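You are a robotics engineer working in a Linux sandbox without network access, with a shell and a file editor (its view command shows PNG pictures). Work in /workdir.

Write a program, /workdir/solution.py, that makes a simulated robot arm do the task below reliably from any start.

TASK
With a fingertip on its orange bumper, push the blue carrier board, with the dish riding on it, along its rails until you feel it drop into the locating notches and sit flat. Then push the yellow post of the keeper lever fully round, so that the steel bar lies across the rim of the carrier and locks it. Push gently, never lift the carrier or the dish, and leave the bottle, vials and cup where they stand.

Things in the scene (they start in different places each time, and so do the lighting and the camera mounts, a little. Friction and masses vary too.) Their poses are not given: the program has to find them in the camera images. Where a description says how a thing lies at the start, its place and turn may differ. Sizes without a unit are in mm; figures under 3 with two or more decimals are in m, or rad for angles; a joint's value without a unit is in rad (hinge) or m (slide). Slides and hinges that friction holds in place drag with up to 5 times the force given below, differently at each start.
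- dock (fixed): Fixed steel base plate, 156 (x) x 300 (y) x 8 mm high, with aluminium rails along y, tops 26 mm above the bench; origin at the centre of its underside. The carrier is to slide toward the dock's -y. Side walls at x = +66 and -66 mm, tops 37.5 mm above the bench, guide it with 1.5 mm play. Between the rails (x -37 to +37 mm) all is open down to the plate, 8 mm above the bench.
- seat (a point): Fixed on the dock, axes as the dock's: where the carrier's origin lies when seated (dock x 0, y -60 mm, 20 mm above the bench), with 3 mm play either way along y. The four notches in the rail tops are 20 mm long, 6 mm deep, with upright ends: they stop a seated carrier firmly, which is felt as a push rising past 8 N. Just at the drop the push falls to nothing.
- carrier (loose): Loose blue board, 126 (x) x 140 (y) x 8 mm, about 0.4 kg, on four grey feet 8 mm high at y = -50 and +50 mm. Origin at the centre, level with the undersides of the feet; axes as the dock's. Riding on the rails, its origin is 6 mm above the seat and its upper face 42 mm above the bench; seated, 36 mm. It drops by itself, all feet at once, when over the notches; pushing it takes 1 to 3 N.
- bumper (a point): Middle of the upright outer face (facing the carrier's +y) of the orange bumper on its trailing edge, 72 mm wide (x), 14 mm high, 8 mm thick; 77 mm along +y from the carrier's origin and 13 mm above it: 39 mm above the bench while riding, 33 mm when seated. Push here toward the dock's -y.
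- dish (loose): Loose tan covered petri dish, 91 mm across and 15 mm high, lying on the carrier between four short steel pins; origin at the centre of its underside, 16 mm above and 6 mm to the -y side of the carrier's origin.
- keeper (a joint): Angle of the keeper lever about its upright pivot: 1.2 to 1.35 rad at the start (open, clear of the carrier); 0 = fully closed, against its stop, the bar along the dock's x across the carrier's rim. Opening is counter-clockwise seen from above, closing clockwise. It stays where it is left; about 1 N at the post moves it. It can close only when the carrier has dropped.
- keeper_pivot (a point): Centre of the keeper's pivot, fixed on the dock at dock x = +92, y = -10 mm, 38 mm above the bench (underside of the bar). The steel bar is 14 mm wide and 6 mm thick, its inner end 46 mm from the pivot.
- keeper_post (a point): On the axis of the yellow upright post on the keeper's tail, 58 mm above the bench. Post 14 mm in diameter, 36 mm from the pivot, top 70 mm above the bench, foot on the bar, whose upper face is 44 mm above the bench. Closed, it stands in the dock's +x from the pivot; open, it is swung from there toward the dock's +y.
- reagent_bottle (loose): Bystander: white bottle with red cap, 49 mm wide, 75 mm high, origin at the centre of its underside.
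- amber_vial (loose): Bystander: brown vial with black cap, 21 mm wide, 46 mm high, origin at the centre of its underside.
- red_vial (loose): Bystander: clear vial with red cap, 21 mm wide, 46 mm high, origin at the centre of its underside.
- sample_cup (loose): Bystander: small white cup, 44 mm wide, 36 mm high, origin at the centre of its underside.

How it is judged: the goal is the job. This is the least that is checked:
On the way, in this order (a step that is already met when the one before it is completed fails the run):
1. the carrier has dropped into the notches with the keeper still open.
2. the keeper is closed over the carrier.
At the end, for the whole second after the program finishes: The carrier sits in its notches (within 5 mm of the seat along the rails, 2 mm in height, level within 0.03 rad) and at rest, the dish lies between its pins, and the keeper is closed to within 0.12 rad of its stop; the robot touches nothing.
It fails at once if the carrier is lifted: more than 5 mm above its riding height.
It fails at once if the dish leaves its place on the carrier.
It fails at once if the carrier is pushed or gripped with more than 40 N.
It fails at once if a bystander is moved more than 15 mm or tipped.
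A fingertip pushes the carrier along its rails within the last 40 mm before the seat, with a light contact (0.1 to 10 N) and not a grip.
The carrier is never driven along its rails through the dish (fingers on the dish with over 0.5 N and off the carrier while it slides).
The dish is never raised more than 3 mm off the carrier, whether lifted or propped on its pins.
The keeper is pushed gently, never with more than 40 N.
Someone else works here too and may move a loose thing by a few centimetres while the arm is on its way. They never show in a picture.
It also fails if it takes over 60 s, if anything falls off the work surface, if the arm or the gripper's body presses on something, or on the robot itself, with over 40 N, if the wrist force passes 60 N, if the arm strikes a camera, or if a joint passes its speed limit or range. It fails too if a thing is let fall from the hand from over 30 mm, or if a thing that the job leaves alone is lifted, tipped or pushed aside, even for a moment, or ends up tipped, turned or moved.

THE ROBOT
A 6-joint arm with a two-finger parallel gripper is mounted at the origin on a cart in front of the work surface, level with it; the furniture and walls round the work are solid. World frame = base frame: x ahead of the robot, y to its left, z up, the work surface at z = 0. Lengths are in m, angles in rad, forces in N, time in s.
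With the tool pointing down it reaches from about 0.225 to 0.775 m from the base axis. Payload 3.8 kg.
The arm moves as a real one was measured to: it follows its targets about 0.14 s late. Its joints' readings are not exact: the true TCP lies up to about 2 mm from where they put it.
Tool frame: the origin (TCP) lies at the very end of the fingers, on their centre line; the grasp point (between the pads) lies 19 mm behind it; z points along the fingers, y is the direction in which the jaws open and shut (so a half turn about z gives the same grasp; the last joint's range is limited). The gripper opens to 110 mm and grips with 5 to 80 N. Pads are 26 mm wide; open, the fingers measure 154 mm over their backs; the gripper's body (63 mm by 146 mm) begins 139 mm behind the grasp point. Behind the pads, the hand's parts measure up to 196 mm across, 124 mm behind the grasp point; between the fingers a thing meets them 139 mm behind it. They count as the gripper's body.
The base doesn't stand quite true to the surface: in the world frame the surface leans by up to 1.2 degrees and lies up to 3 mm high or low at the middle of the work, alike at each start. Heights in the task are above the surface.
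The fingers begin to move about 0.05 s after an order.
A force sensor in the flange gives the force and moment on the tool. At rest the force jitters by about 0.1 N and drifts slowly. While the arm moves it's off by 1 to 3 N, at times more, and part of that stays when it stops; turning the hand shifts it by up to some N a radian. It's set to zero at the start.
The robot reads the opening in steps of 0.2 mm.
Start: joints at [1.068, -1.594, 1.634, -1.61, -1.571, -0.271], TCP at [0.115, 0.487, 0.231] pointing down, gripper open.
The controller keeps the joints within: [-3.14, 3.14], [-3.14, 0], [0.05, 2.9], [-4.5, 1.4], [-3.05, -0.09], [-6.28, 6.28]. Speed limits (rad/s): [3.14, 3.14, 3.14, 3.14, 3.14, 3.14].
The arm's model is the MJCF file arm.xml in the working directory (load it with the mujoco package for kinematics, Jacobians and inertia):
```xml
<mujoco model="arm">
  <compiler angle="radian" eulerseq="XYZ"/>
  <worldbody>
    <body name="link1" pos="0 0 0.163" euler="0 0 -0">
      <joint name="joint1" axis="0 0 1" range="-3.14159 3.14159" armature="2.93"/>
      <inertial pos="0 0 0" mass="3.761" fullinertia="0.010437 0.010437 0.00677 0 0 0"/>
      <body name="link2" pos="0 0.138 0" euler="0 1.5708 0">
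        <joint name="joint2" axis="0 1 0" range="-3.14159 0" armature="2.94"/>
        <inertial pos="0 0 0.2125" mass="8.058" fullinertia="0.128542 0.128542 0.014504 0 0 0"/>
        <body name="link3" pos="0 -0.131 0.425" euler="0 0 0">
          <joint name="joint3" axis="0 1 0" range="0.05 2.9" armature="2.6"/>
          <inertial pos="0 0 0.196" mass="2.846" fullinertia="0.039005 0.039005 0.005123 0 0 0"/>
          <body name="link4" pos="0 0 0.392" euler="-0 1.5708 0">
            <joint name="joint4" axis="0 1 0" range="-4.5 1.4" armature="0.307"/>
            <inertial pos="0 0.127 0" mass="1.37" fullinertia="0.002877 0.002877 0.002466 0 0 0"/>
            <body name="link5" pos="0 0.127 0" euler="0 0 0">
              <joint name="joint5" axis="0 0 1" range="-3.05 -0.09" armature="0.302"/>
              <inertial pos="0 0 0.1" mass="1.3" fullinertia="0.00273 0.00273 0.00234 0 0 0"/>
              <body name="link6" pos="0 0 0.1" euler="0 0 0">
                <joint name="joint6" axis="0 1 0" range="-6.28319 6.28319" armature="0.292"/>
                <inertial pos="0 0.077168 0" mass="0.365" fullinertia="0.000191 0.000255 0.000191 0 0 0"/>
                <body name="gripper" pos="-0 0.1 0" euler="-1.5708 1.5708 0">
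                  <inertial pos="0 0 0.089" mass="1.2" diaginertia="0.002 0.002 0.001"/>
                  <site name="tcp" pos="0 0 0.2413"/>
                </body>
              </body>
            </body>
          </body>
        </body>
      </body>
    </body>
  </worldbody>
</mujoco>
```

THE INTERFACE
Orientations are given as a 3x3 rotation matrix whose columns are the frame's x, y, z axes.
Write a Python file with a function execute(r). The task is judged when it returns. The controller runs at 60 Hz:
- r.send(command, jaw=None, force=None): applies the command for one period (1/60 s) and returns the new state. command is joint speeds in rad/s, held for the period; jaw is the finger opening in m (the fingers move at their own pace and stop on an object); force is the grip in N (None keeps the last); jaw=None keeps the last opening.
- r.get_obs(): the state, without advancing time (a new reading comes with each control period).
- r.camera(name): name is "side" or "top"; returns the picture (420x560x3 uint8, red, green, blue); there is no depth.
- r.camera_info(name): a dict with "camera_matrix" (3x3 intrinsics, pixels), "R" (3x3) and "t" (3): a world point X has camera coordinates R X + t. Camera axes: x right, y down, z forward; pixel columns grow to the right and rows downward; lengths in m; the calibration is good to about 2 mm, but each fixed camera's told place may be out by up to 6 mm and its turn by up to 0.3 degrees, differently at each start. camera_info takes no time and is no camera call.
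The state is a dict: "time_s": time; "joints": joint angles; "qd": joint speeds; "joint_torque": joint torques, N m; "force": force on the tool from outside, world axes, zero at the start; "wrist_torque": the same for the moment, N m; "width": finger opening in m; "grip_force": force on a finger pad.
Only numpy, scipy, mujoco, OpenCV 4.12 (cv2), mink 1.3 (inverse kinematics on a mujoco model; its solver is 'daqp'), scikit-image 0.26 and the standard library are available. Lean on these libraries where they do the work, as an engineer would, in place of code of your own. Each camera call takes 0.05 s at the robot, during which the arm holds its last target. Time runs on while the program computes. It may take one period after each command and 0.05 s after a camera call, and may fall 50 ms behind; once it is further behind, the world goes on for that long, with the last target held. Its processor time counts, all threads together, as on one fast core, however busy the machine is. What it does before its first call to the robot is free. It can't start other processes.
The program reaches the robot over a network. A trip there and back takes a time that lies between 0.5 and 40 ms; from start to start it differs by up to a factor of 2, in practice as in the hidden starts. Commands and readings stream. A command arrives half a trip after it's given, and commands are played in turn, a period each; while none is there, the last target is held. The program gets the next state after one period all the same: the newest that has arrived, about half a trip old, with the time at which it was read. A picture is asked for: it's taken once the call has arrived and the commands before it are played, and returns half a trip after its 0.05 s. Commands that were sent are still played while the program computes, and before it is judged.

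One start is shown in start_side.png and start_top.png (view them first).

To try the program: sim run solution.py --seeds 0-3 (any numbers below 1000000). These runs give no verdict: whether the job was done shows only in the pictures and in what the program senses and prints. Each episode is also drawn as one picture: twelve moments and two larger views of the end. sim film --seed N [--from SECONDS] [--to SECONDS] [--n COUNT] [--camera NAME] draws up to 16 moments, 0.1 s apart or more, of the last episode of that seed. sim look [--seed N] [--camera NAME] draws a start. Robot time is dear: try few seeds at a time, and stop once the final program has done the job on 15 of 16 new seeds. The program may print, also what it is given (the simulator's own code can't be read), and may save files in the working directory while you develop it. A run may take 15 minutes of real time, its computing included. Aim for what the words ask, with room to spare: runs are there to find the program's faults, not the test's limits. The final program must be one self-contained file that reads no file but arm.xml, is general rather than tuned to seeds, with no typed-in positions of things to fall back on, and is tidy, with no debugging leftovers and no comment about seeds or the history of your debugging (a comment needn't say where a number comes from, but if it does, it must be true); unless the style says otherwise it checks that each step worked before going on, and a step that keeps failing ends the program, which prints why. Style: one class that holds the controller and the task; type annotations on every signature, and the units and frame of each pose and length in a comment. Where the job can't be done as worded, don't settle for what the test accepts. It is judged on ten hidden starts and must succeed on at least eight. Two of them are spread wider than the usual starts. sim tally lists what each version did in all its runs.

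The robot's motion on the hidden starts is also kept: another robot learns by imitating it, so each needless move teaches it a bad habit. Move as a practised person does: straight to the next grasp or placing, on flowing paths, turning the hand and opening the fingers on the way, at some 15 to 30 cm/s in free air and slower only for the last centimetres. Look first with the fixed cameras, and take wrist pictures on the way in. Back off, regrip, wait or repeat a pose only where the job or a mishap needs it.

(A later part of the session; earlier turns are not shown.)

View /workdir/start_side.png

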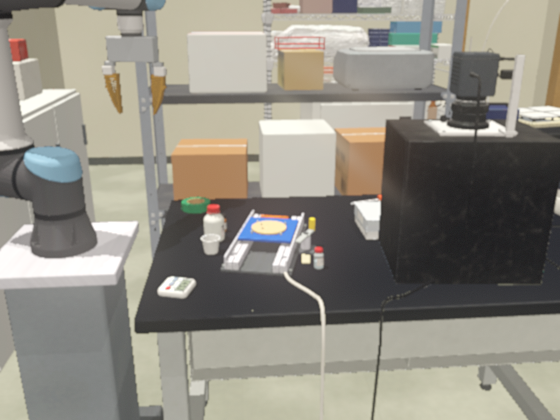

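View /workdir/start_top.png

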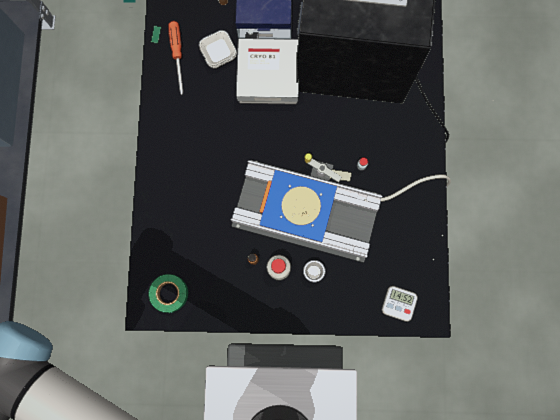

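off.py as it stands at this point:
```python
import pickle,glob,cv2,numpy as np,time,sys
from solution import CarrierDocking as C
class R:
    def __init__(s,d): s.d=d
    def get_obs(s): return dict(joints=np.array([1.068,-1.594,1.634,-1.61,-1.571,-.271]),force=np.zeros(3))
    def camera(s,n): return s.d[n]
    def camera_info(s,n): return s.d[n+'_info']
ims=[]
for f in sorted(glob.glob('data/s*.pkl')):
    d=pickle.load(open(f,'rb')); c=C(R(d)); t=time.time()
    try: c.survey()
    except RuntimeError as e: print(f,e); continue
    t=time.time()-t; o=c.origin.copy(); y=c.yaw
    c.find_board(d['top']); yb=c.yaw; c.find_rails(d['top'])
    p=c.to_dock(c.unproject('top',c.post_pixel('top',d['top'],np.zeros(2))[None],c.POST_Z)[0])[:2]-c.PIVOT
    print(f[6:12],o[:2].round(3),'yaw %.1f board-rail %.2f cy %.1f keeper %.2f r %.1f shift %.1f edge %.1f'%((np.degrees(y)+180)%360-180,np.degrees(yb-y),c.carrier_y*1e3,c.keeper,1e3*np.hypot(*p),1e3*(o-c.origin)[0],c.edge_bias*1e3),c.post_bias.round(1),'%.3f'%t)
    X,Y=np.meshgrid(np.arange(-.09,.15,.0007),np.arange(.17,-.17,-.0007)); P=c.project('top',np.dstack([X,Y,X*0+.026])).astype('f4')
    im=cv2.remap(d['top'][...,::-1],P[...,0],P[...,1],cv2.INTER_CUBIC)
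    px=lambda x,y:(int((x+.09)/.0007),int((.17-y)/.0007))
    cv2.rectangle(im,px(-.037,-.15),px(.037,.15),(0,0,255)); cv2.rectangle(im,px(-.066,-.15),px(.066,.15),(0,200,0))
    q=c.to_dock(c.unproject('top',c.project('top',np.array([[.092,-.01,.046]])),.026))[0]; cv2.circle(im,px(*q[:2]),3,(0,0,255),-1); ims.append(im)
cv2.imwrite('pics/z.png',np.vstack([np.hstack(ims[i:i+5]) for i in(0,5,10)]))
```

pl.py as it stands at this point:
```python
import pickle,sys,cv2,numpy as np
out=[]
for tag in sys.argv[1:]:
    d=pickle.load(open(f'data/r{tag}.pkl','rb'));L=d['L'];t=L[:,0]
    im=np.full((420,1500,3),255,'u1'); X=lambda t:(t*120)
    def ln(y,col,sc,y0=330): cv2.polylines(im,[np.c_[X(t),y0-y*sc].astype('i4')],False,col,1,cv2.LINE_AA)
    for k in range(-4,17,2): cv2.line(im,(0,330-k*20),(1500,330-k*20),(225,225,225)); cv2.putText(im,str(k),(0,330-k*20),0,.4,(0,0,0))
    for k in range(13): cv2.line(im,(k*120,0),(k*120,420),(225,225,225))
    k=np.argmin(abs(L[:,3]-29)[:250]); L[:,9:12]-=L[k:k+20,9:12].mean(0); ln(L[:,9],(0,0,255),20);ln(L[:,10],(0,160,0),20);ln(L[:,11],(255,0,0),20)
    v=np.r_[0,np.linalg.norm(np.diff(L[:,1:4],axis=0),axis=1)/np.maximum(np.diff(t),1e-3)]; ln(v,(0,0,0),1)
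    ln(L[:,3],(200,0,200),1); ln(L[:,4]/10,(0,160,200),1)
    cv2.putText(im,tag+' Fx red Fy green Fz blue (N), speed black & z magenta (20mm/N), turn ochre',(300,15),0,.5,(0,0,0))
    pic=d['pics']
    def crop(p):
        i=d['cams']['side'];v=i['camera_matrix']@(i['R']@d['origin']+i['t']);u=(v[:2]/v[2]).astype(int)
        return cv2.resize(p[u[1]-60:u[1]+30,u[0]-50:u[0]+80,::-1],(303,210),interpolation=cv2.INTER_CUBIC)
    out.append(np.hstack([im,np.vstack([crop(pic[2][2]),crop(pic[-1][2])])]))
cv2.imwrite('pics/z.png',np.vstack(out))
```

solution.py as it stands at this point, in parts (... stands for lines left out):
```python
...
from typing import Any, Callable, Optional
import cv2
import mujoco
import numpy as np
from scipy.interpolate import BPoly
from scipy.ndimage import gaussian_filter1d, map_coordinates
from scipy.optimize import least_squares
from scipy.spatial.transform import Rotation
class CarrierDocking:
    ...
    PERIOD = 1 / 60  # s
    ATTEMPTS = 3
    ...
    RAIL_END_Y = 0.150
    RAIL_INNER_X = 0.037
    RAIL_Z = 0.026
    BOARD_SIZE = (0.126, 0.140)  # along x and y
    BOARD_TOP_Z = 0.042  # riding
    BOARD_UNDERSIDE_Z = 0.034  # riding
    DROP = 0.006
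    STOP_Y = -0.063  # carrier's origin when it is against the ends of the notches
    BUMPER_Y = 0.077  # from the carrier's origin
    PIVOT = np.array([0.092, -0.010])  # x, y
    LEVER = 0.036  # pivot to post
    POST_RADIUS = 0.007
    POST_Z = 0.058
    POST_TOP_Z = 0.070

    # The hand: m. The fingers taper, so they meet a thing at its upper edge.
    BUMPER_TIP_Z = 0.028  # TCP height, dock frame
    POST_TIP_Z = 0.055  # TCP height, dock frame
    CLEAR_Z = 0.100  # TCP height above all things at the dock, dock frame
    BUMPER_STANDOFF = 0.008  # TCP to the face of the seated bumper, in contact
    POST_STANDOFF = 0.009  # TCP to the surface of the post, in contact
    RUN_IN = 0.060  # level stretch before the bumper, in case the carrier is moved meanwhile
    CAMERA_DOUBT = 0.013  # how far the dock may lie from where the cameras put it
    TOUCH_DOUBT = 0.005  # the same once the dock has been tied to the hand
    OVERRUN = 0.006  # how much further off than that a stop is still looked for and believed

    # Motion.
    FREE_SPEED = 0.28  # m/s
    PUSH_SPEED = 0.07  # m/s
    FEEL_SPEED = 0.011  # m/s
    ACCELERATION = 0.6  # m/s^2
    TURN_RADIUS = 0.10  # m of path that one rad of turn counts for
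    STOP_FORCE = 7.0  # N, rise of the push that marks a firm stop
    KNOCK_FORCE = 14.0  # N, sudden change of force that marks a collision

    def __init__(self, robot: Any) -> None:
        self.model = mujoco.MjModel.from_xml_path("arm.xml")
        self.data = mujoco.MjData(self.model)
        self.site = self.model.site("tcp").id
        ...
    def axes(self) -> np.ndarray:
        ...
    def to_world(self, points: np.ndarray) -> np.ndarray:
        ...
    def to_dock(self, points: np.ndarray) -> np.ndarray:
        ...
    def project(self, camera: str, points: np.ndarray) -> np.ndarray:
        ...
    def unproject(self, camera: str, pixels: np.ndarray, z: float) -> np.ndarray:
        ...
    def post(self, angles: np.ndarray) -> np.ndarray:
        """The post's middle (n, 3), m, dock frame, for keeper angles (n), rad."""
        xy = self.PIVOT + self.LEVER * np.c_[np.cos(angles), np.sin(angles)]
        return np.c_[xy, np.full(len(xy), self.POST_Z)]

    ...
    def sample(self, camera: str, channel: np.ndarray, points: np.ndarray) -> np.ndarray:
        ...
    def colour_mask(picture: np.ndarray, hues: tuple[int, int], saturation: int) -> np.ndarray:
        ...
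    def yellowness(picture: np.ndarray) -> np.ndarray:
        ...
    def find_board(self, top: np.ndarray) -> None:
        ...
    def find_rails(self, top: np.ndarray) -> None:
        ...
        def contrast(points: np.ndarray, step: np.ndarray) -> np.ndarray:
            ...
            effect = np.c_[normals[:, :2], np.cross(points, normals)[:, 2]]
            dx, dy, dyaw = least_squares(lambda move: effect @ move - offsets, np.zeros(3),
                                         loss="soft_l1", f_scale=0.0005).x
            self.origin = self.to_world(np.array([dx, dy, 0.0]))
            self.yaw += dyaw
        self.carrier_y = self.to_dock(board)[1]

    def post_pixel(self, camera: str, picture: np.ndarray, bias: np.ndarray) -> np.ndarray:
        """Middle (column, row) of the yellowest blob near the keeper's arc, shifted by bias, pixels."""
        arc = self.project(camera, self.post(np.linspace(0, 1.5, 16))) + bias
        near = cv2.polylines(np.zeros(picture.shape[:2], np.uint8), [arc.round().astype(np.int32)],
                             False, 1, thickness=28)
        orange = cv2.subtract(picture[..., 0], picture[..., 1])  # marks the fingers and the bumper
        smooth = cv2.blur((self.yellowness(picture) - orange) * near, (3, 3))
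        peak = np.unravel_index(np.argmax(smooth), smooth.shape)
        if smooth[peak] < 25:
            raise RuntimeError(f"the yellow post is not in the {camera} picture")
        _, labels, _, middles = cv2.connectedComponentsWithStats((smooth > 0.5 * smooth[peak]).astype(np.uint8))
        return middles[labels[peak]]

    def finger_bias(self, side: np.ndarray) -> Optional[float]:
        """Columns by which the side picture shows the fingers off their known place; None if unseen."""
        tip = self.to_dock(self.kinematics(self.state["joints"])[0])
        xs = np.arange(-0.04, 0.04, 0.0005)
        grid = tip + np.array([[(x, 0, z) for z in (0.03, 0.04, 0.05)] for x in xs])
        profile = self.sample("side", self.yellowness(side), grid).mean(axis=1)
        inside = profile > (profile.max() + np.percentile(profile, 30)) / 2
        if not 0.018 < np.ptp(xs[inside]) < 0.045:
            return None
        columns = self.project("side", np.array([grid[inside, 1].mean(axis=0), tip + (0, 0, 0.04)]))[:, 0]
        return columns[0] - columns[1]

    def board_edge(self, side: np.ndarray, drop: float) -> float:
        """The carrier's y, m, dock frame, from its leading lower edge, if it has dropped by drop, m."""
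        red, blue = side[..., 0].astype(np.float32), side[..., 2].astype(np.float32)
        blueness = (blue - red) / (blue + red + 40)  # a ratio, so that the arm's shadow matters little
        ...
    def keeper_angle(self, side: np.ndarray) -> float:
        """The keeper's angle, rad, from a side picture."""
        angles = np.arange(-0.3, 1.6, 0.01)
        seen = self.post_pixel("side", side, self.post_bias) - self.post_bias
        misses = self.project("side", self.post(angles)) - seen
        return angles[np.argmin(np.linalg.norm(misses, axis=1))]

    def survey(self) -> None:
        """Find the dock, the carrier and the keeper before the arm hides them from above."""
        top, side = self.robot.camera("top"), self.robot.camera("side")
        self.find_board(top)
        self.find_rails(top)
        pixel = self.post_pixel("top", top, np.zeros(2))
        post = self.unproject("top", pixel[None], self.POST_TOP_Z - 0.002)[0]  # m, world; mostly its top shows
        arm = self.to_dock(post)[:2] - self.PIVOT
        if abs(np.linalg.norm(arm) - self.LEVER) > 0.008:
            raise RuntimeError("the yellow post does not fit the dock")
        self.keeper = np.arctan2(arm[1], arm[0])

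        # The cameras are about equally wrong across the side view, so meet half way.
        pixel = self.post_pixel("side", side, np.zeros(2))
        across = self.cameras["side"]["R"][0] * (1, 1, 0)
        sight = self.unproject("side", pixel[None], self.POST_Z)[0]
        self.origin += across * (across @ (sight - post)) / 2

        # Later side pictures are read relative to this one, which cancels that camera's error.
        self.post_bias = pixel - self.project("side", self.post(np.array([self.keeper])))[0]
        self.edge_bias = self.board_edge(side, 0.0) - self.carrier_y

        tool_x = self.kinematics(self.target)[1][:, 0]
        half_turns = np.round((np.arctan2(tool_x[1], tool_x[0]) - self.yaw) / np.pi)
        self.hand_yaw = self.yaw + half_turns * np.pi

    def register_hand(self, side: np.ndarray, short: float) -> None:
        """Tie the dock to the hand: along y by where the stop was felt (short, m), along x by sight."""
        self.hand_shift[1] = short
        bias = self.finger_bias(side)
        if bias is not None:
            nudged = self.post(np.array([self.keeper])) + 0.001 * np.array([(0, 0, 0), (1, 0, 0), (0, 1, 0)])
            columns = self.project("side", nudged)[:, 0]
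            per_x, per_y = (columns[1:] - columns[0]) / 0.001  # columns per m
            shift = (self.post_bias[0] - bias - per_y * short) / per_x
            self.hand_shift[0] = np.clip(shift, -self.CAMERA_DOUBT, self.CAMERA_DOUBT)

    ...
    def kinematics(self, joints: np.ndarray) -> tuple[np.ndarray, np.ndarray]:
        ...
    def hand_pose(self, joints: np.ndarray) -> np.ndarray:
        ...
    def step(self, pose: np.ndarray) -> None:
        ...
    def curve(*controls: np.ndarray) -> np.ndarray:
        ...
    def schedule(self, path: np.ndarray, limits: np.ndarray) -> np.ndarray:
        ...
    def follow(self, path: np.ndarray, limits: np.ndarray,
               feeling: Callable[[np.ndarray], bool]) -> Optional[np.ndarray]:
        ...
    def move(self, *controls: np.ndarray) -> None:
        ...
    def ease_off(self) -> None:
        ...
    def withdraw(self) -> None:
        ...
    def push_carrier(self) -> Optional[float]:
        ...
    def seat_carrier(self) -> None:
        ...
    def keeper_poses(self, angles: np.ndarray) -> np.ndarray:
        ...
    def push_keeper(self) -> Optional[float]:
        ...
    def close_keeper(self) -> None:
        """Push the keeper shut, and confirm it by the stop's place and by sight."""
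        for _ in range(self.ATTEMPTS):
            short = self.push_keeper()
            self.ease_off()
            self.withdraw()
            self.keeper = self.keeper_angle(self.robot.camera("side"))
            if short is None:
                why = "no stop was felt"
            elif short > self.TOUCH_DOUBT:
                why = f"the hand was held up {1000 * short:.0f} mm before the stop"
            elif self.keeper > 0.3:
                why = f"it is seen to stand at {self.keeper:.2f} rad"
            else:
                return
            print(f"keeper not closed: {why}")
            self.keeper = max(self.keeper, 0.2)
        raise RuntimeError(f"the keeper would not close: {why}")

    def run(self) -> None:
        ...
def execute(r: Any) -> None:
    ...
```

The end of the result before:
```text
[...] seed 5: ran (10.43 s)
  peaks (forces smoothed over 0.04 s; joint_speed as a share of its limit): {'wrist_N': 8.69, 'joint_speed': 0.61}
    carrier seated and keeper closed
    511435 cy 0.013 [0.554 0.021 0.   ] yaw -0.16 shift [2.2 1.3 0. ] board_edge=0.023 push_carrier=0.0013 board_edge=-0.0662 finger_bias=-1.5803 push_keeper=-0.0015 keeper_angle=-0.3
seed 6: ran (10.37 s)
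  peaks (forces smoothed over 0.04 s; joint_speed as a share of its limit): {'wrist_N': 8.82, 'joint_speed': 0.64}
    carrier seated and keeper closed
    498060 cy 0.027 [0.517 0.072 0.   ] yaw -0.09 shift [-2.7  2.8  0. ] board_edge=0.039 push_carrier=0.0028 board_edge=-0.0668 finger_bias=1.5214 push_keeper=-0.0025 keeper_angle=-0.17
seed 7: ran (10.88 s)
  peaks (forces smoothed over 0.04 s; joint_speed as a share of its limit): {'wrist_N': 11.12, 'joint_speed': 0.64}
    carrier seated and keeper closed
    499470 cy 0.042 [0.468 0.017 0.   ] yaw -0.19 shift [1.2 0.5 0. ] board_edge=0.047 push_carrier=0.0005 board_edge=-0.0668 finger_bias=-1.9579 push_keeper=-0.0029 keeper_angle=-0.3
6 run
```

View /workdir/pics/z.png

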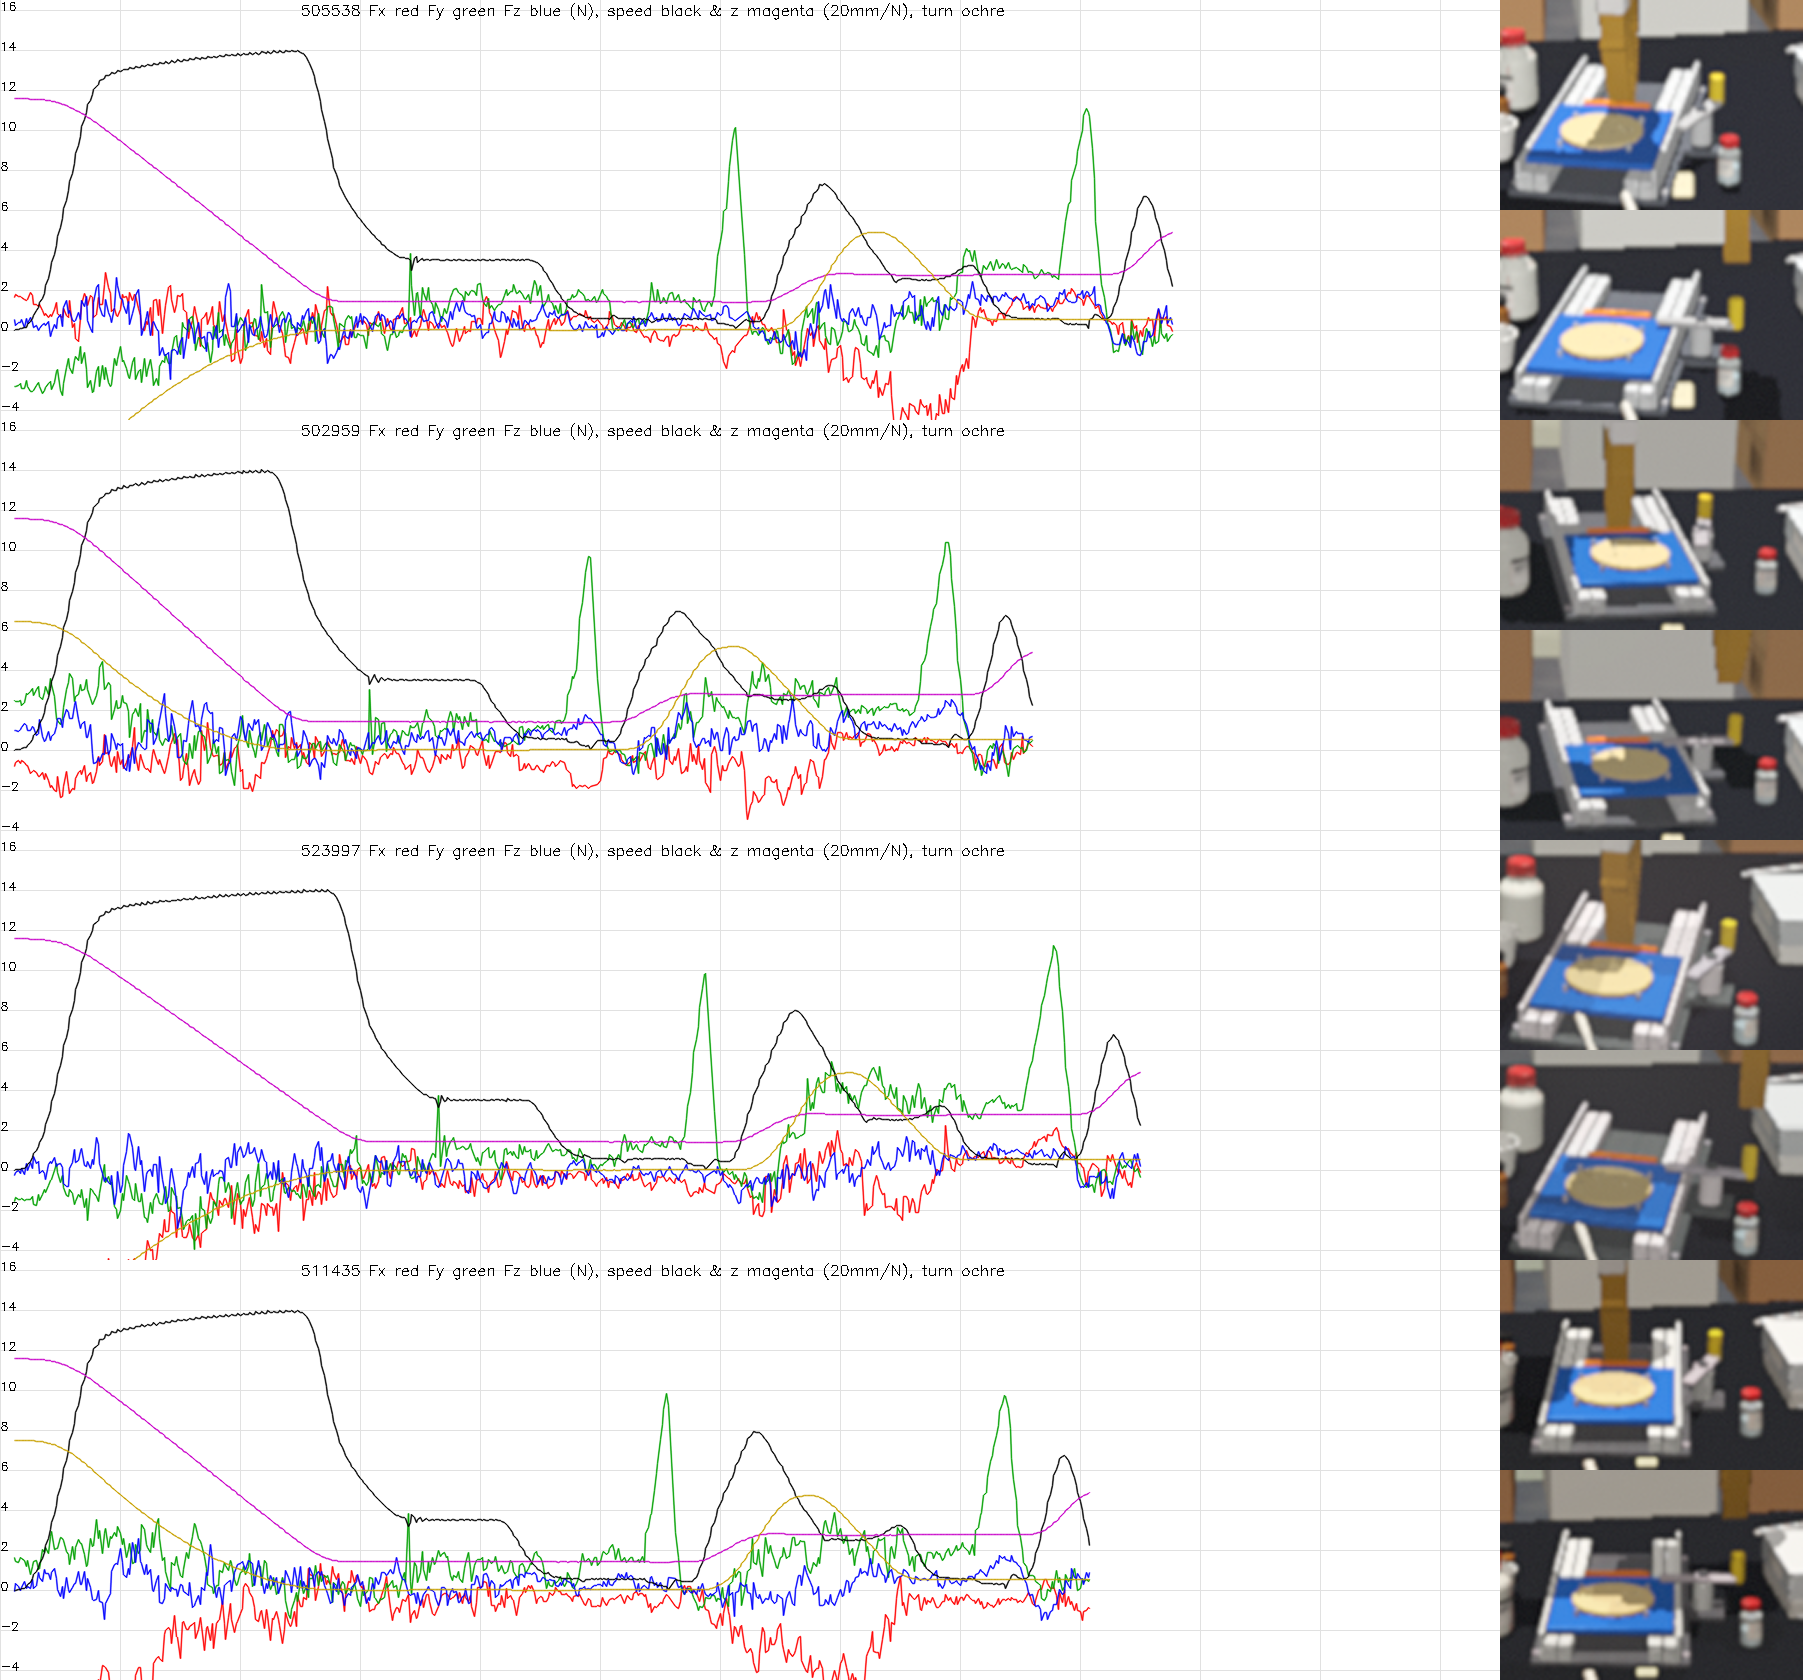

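```bash
cd /workdir; cat > ka.py <<'E'
exec(open('off.py').read().split('ims=[]')[0])
def variant(mode,th):
    def post_pixel(self,camera,picture,bias):
        arc = self.project(camera, self.post(np.linspace(0, 1.5, 16))) + bias
        near = cv2.polylines(np.zeros(picture.shape[:2], np.uint8), [arc.round().astype(np.int32)],False, 1, thickness=28)
        y=self.yellowness(picture)-cv2.subtract(picture[..., 0], picture[..., 1])
        if mode>=1: y=y/(picture[...,1]+(40. if mode==1 else 10.))
        smooth=cv2.blur(y*near,(3,3)); peak = np.unravel_index(np.argmax(smooth), smooth.shape)
        _, labels, st, middles = cv2.connectedComponentsWithStats((smooth > th * smooth[peak]).astype(np.uint8))
        self.pk.append(smooth[peak]); o=smooth*(cv2.dilate((labels==labels[peak]).astype('u1'),np.ones((7,7)))==0); self.sec.append(o.max()/smooth[peak])
        return middles[labels[peak]]
    return post_pixel
np.set_printoptions(precision=2,suppress=True,linewidth=200)
for mode in(0,1,2):
  for th in(.5,.35):
    C.post_pixel=variant(mode,th); res=[];C.pk=[];C.sec=[];k0=[]
    for f in sorted(glob.glob('data/r*.pkl')):
        r=pickle.load(open(f,'rb')); d={'top':r['pics'][0][2],'side':r['pics'][1][2],'top_info':r['cams']['top'],'side_info':r['cams']['side']}
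        c=C(R(d)); c.survey(); res.append(c.keeper_angle(r['pics'][-1][2])); k0.append(c.keeper)
    print(mode,th,np.array(res),np.array(k0),np.array(C.pk).reshape(-1,3).min(0),np.array(C.sec).reshape(-1,3).max(0))
E
sed -i 's/np.arange(-0.3, 1.6/np.arange(-0.6, 1.6/' solution.py; python ka.py
python - <<'E'
import pickle,glob,numpy as np,cv2
ims=[]
for f in sorted(glob.glob('/workdir/data/r*.pkl')):
    d=pickle.load(open(f,'rb'));L=d['L'].copy(); L[:,1:4]-=0
    k=np.argmax((L[:,0]>4)&(L[:,1]>45)); 
    print(f[-10:],'z,turn at x=45',L[k,3:5].round(0),'zmin',L[:,3].min().round(1), 'max dt',np.diff(L[:,0]).max().round(3))
    i=d['cams']['side'];y=d['yaw'];P=d['origin']+[.11*np.cos(y),.11*np.sin(y),.055];v=i['camera_matrix']@(i['R']@P+i['t']);u=(v[:2]/v[2]).astype(int)
    ims.append(np.vstack([cv2.resize(d['pics'][j][2][u[1]-18:u[1]+18,u[0]-20:u[0]+20,::-1],None,fx=6,fy=6,interpolation=0) for j in(1,-1)]))
cv2.imwrite('/workdir/pics/z.png',np.hstack(ims))
E
```

View /workdir/pics/z.png

```text
0 0.5 [-0.05 -0.17 -0.36 -0.45 -0.21 -0.33 -0.21 -0.28] [1.36 1.24 1.26 1.32 1.24 1.2  1.3  1.23] [ 77.33 114.    63.22] [0.06 0.1  0.07]
0 0.35 [-0.06 -0.25 -0.29 -0.43 -0.2  -0.33 -0.24 -0.26] [1.38 1.25 1.27 1.33 1.25 1.21 1.31 1.25] [ 77.33 114.    63.22] [0.05 0.04 0.05]
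1 0.5 [-0.02 -0.28 -0.32 -0.4  -0.16 -0.35 -0.22 -0.28] [1.41 1.26 1.3  1.35 1.26 1.24 1.32 1.28] [0.3  0.45 0.36] [0.07 0.04 0.05]
1 0.35 [-0.02 -0.25 -0.33 -0.49 -0.22 -0.33 -0.2  -0.28] [1.41 1.27 1.3  1.35 1.27 1.25 1.32 1.3 ] [0.3  0.45 0.36] [0.07 0.04 0.05]
2 0.5 [ 0.01 -0.27 -0.29 -0.38 -0.15 -0.36 -0.23 -0.29] [1.41 1.26 1.3  1.35 1.26 1.26 1.32 1.29] [0.38 0.51 0.43] [0.07 0.04 0.05]
2 0.35 [ 0.   -0.27 -0.33 -0.51 -0.21 -0.33 -0.19 -0.3 ] [1.42 1.27 1.31 1.35 1.27 1.25 1.32 1.31] [0.38 0.51 0.43] [0.07 0.04 0.05]
488337.pkl z,turn at x=45 [ 56. 791.] zmin 27.8 max dt 0.067
498060.pkl z,turn at x=45 [ 56. 675.] zmin 28.0 max dt 0.067
499470.pkl z,turn at x=45 [ 56. 706.] zmin 28.0 max dt 0.067
502959.pkl z,turn at x=45 [ 56. 761.] zmin 27.9 max dt 0.067
505538.pkl z,turn at x=45 [ 56. 673.] zmin 28.0 max dt 0.067
511435.pkl z,turn at x=45 [ 56. 646.] zmin 28.0 max dt 0.067
521053.pkl z,turn at x=45 [ 56. 740.] zmin 28.0 max dt 0.067
523997.pkl z,turn at x=45 [ 56. 683.] zmin 28.0 max dt 0.067
```

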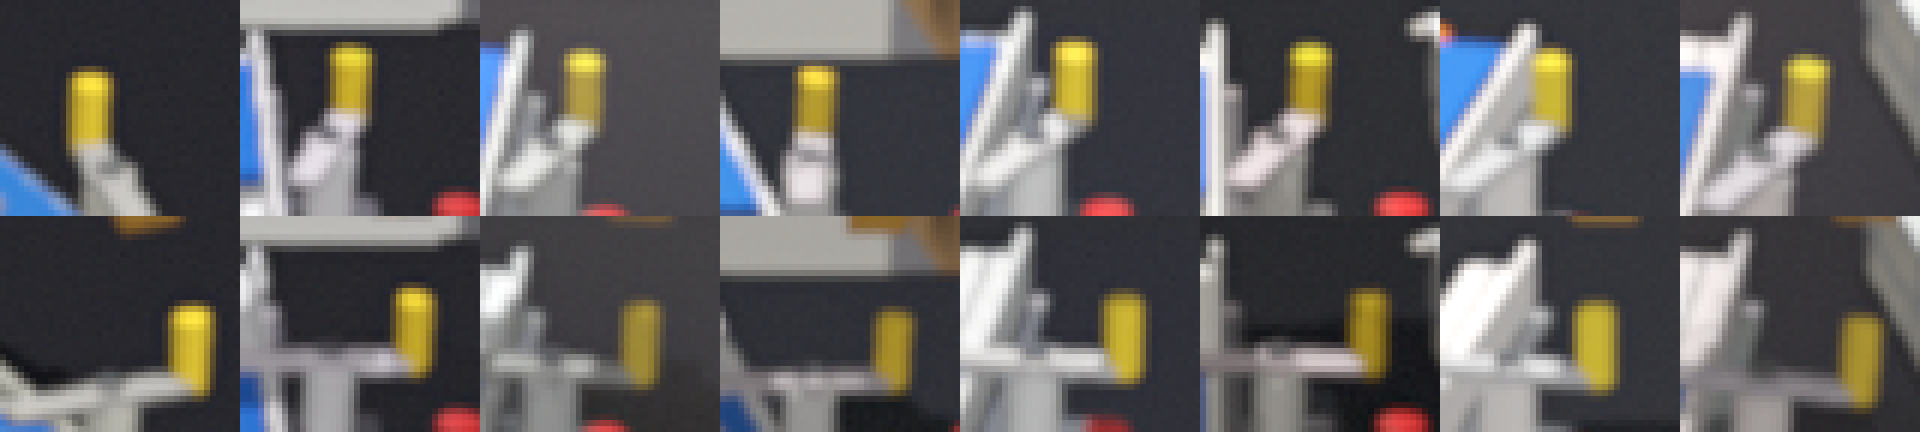

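```bash
cd /workdir; python - <<'E'
s=open('solution.py').read()
def rep(a,b):
    global s
    assert a in s,a
    s=s.replace(a,b)
rep('    POST_Z = 0.058\n','')
rep('''"""The post's middle (n, 3)''','''"""The middle of the post's top (n, 3)''')
rep('np.full(len(xy), self.POST_Z)','np.full(len(xy), self.POST_TOP_Z)')
i=s.index('    def post_pixel'); j=s.index('    def finger_bias')
s=s[:i]+'''    def post_pixel(self, camera: str, picture: np.ndarray, bias: np.ndarray) -> np.ndarray:
        """Upper rim (column, row) of the yellowest blob near the keeper's arc shifted by bias, pixels."""
        arc = self.project(camera, self.post(np.linspace(0, 1.5, 16))) + bias
        near = cv2.polylines(np.zeros(picture.shape[:2], np.uint8), [arc.round().astype(np.int32)],
                             False, 1, thickness=28)
        orange = cv2.subtract(picture[..., 0], picture[..., 1])  # marks the fingers and the bumper
        yellow = cv2.blur((self.yellowness(picture) - orange) * near, (3, 3))
        peak = np.unravel_index(np.argmax(yellow), yellow.shape)
        if yellow[peak] < 20:
            raise RuntimeError(f"the yellow post is not in the {camera} picture")
        level = yellow[peak] / 2
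        _, labels, _, middles = cv2.connectedComponentsWithStats((yellow > level).astype(np.uint8))
        column, row = middles[labels[peak]]
        rows = np.arange(row, row - 12, -0.05)
        upward = map_coordinates(yellow, [rows, np.full(len(rows), column)], order=1)
        return np.array([column, rows[np.argmax(upward < level)]])

    def side_scale(self) -> np.ndarray:
        """Columns by which the post moves in the side picture per m along the dock's x and y."""
        nudged = self.post(np.array([self.keeper])) + 0.001 * np.array([(0, 0, 0), (1, 0, 0), (0, 1, 0)])
        columns = self.project("side", nudged)[:, 0]
        return (columns[1:] - columns[0]) / 0.001

'''+s[j:]
i=s.index('        pixel = self.post_pixel("top"'); j=s.index('        self.edge_bias = self.board_edge')
s=s[:i]+'''        rim = self.unproject("top", self.post_pixel("top", top, np.zeros(2))[None], self.POST_TOP_Z)[0]
        arm = self.to_dock(rim + self.POST_RADIUS * self.cameras["top"]["R"][1])[:2] - self.PIVOT
        if abs(np.linalg.norm(arm) - self.LEVER) > 0.008:
            raise RuntimeError("the yellow post does not fit the dock")
        self.keeper = np.arctan2(arm[1], arm[0])

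        # The cameras are about equally wrong across the side view, so meet half way.
        pixel, post = self.post_pixel("side", side, np.zeros(2)), self.post(np.array([self.keeper]))[0]
        scale = self.side_scale()
        gap = (pixel - self.project("side", post))[0] * scale / (scale @ scale)  # m, dock x and y
        self.origin = self.to_world(np.r_[gap / 2, 0])

        # Later side pictures are read relative to this one, which cancels that camera's error.
        self.post_bias = pixel - self.project("side", post)
'''+s[j:]
i=s.index('            nudged = self.post(np.array([self.keeper]))',s.index('def register_hand')); j=s.index('            shift = (self.post_bias')
s=s[:i]+'            per_x, per_y = self.side_scale()\n'+s[j:]
rep('np.arange(-0.6, 1.6','np.arange(-0.3, 1.6')
rep('FEEL_SPEED = 0.011','FEEL_SPEED = 0.010'); rep('STOP_FORCE = 7.0','STOP_FORCE = 6.0'); rep('POST_STANDOFF = 0.009','POST_STANDOFF = 0.008')
open('solution.py','w').write(s)
E
cat > ka.py <<'E'
exec(open('off.py').read().split('ims=[]')[0])
for f in sorted(glob.glob('data/r*.pkl')):
    r=pickle.load(open(f,'rb')); d={'top':r['pics'][0][2],'side':r['pics'][1][2],'top_info':r['cams']['top'],'side_info':r['cams']['side']}
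    c=C(R(d)); c.survey(); print(f,'%.2f %.2f %.2f'%(c.keeper,c.keeper_angle(r['pics'][2][2]),c.keeper_angle(r['pics'][-1][2])),((c.origin-r['origin'])*1e3).round(1))
for f in sorted(glob.glob('data/s*.pkl')):
    d=pickle.load(open(f,'rb'));c=C(R(d)); c.survey(); print('%.2f'%c.keeper,end=' ')
E
python ka.py
```

```text
data/r488337.pkl 1.34 1.34 -0.05 [ 0.3 -0.4  0. ]
data/r498060.pkl 1.25 1.25 -0.07 [-0.6 -0.1  0. ]
data/r499470.pkl 1.26 1.26 -0.18 [-0.6  0.2  0. ]
data/r502959.pkl 1.30 1.30 -0.24 [-0.4 -0.1  0. ]
data/r505538.pkl 1.22 1.22 -0.16 [-0.6  0.2  0. ]
data/r511435.pkl 1.20 1.20 -0.17 [-1.1  0.1  0. ]
data/r521053.pkl 1.28 1.28 -0.13 [-0.2  0.1  0. ]
data/r523997.pkl 1.23 1.23 -0.16 [-0.1 -0.3  0. ]
1.34 1.29 1.25 1.26 1.30 1.22 1.31 1.29 1.23 1.20 1.20 1.21 1.20 1.28 1.32 1.23
```

```bash
cd /workdir; python - <<'E'
s=open('solution.py').read()
def rep(a,b):
    global s
    assert a in s,a
    s=s.replace(a,b)
rep('''elif short > self.TOUCH_DOUBT:''','''elif short > self.SHUT_GAP:''')
rep('''    OVERRUN = 0.006  # how much further off than that a stop is still looked for and believed
''','''    OVERRUN = 0.006  # how much further off than that a stop is still looked for
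    SHUT_GAP = 0.003  # most by which the hand may fall short of the keeper's stop
''')
rep('elif self.keeper > 0.3:','elif self.keeper > 0.25:  # the side view tells the angle only roughly')
open('solution.py','w').write(s)
t=open('tail.py').read()
t=t.replace("    c.run()\n","""    sv=c.survey
    def survey(): sv(); c.carrier_y-=0.04
    c.survey=survey
    fo=c.follow; cnt=[0]
    def follow(path,limits,feeling):
        cnt[0]+=1
        if cnt[0] in(1,3):
            k=len(path)-(70 if cnt[0]==1 else 120); fo(path[:k],limits[:k],feeling); return c.hand_pose(c.state['joints'])
        return fo(path,limits,feeling)
    c.follow=follow
    c.run()
""")
open('fault.py','w').write(s+t)
E
sim run fault.py --seeds 10-11 | grep -v printed; sed -i 's/t\*120/t*80/; s/range(13): cv2.line(im,(k\*120,0),(k\*120,420)/range(19): cv2.line(im,(k*80,0),(k*80,420)/' pl.py; python pl.py 506017 519434
```

View /workdir/pics/z.png

```text
seed 10: ran (14.91 s)
  peaks (forces smoothed over 0.04 s; joint_speed as a share of its limit): {'wrist_N': 9.2, 'joint_speed': 0.64}
    carrier not seated: it stopped, but is not seen to lie in the notches
    keeper not closed: the hand was held up 22 mm before the stop
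    carrier seated and keeper closed
    506017 cy -0.049 [ 0.481 -0.12   0.   ] yaw -0.25 shift [ 2.5 -2.5  0. ] board_edge=0.007 push_carrier=0.0185 board_edge=-0.0363 board_edge=-0.0493 push_carrier=-0.0025 board_edge=-0.0653 finger_bias=-1.3237 push_keeper=0.0221 keeper_angle=0.64 push_keeper=-0.001 keeper_angle=-0.11
seed 11: ran (14.42 s)
  peaks (forces smoothed over 0.04 s; joint_speed as a share of its limit): {'wrist_N': 9.35, 'joint_speed': 0.63}
    carrier not seated: the hand was held up 35 mm before the seat
    keeper not closed: the hand was held up 21 mm before the stop
    carrier seated and keeper closed
    519434 cy -0.040 [0.487 0.044 0.   ] yaw -0.33 shift [4.5 3.8 0. ] board_edge=0.063 push_carrier=0.035 board_edge=-0.04 push_carrier=0.0038 board_edge=-0.068 finger_bias=-0.5654 push_keeper=0.0207 keeper_angle=0.59 push_keeper=-0.0013 keeper_angle=-0.06
seed 10 drawn, picture: /workdir/pics/film_35_10.png
seed 11 drawn, picture: /workdir/pics/film_35_11.png
2 run
```

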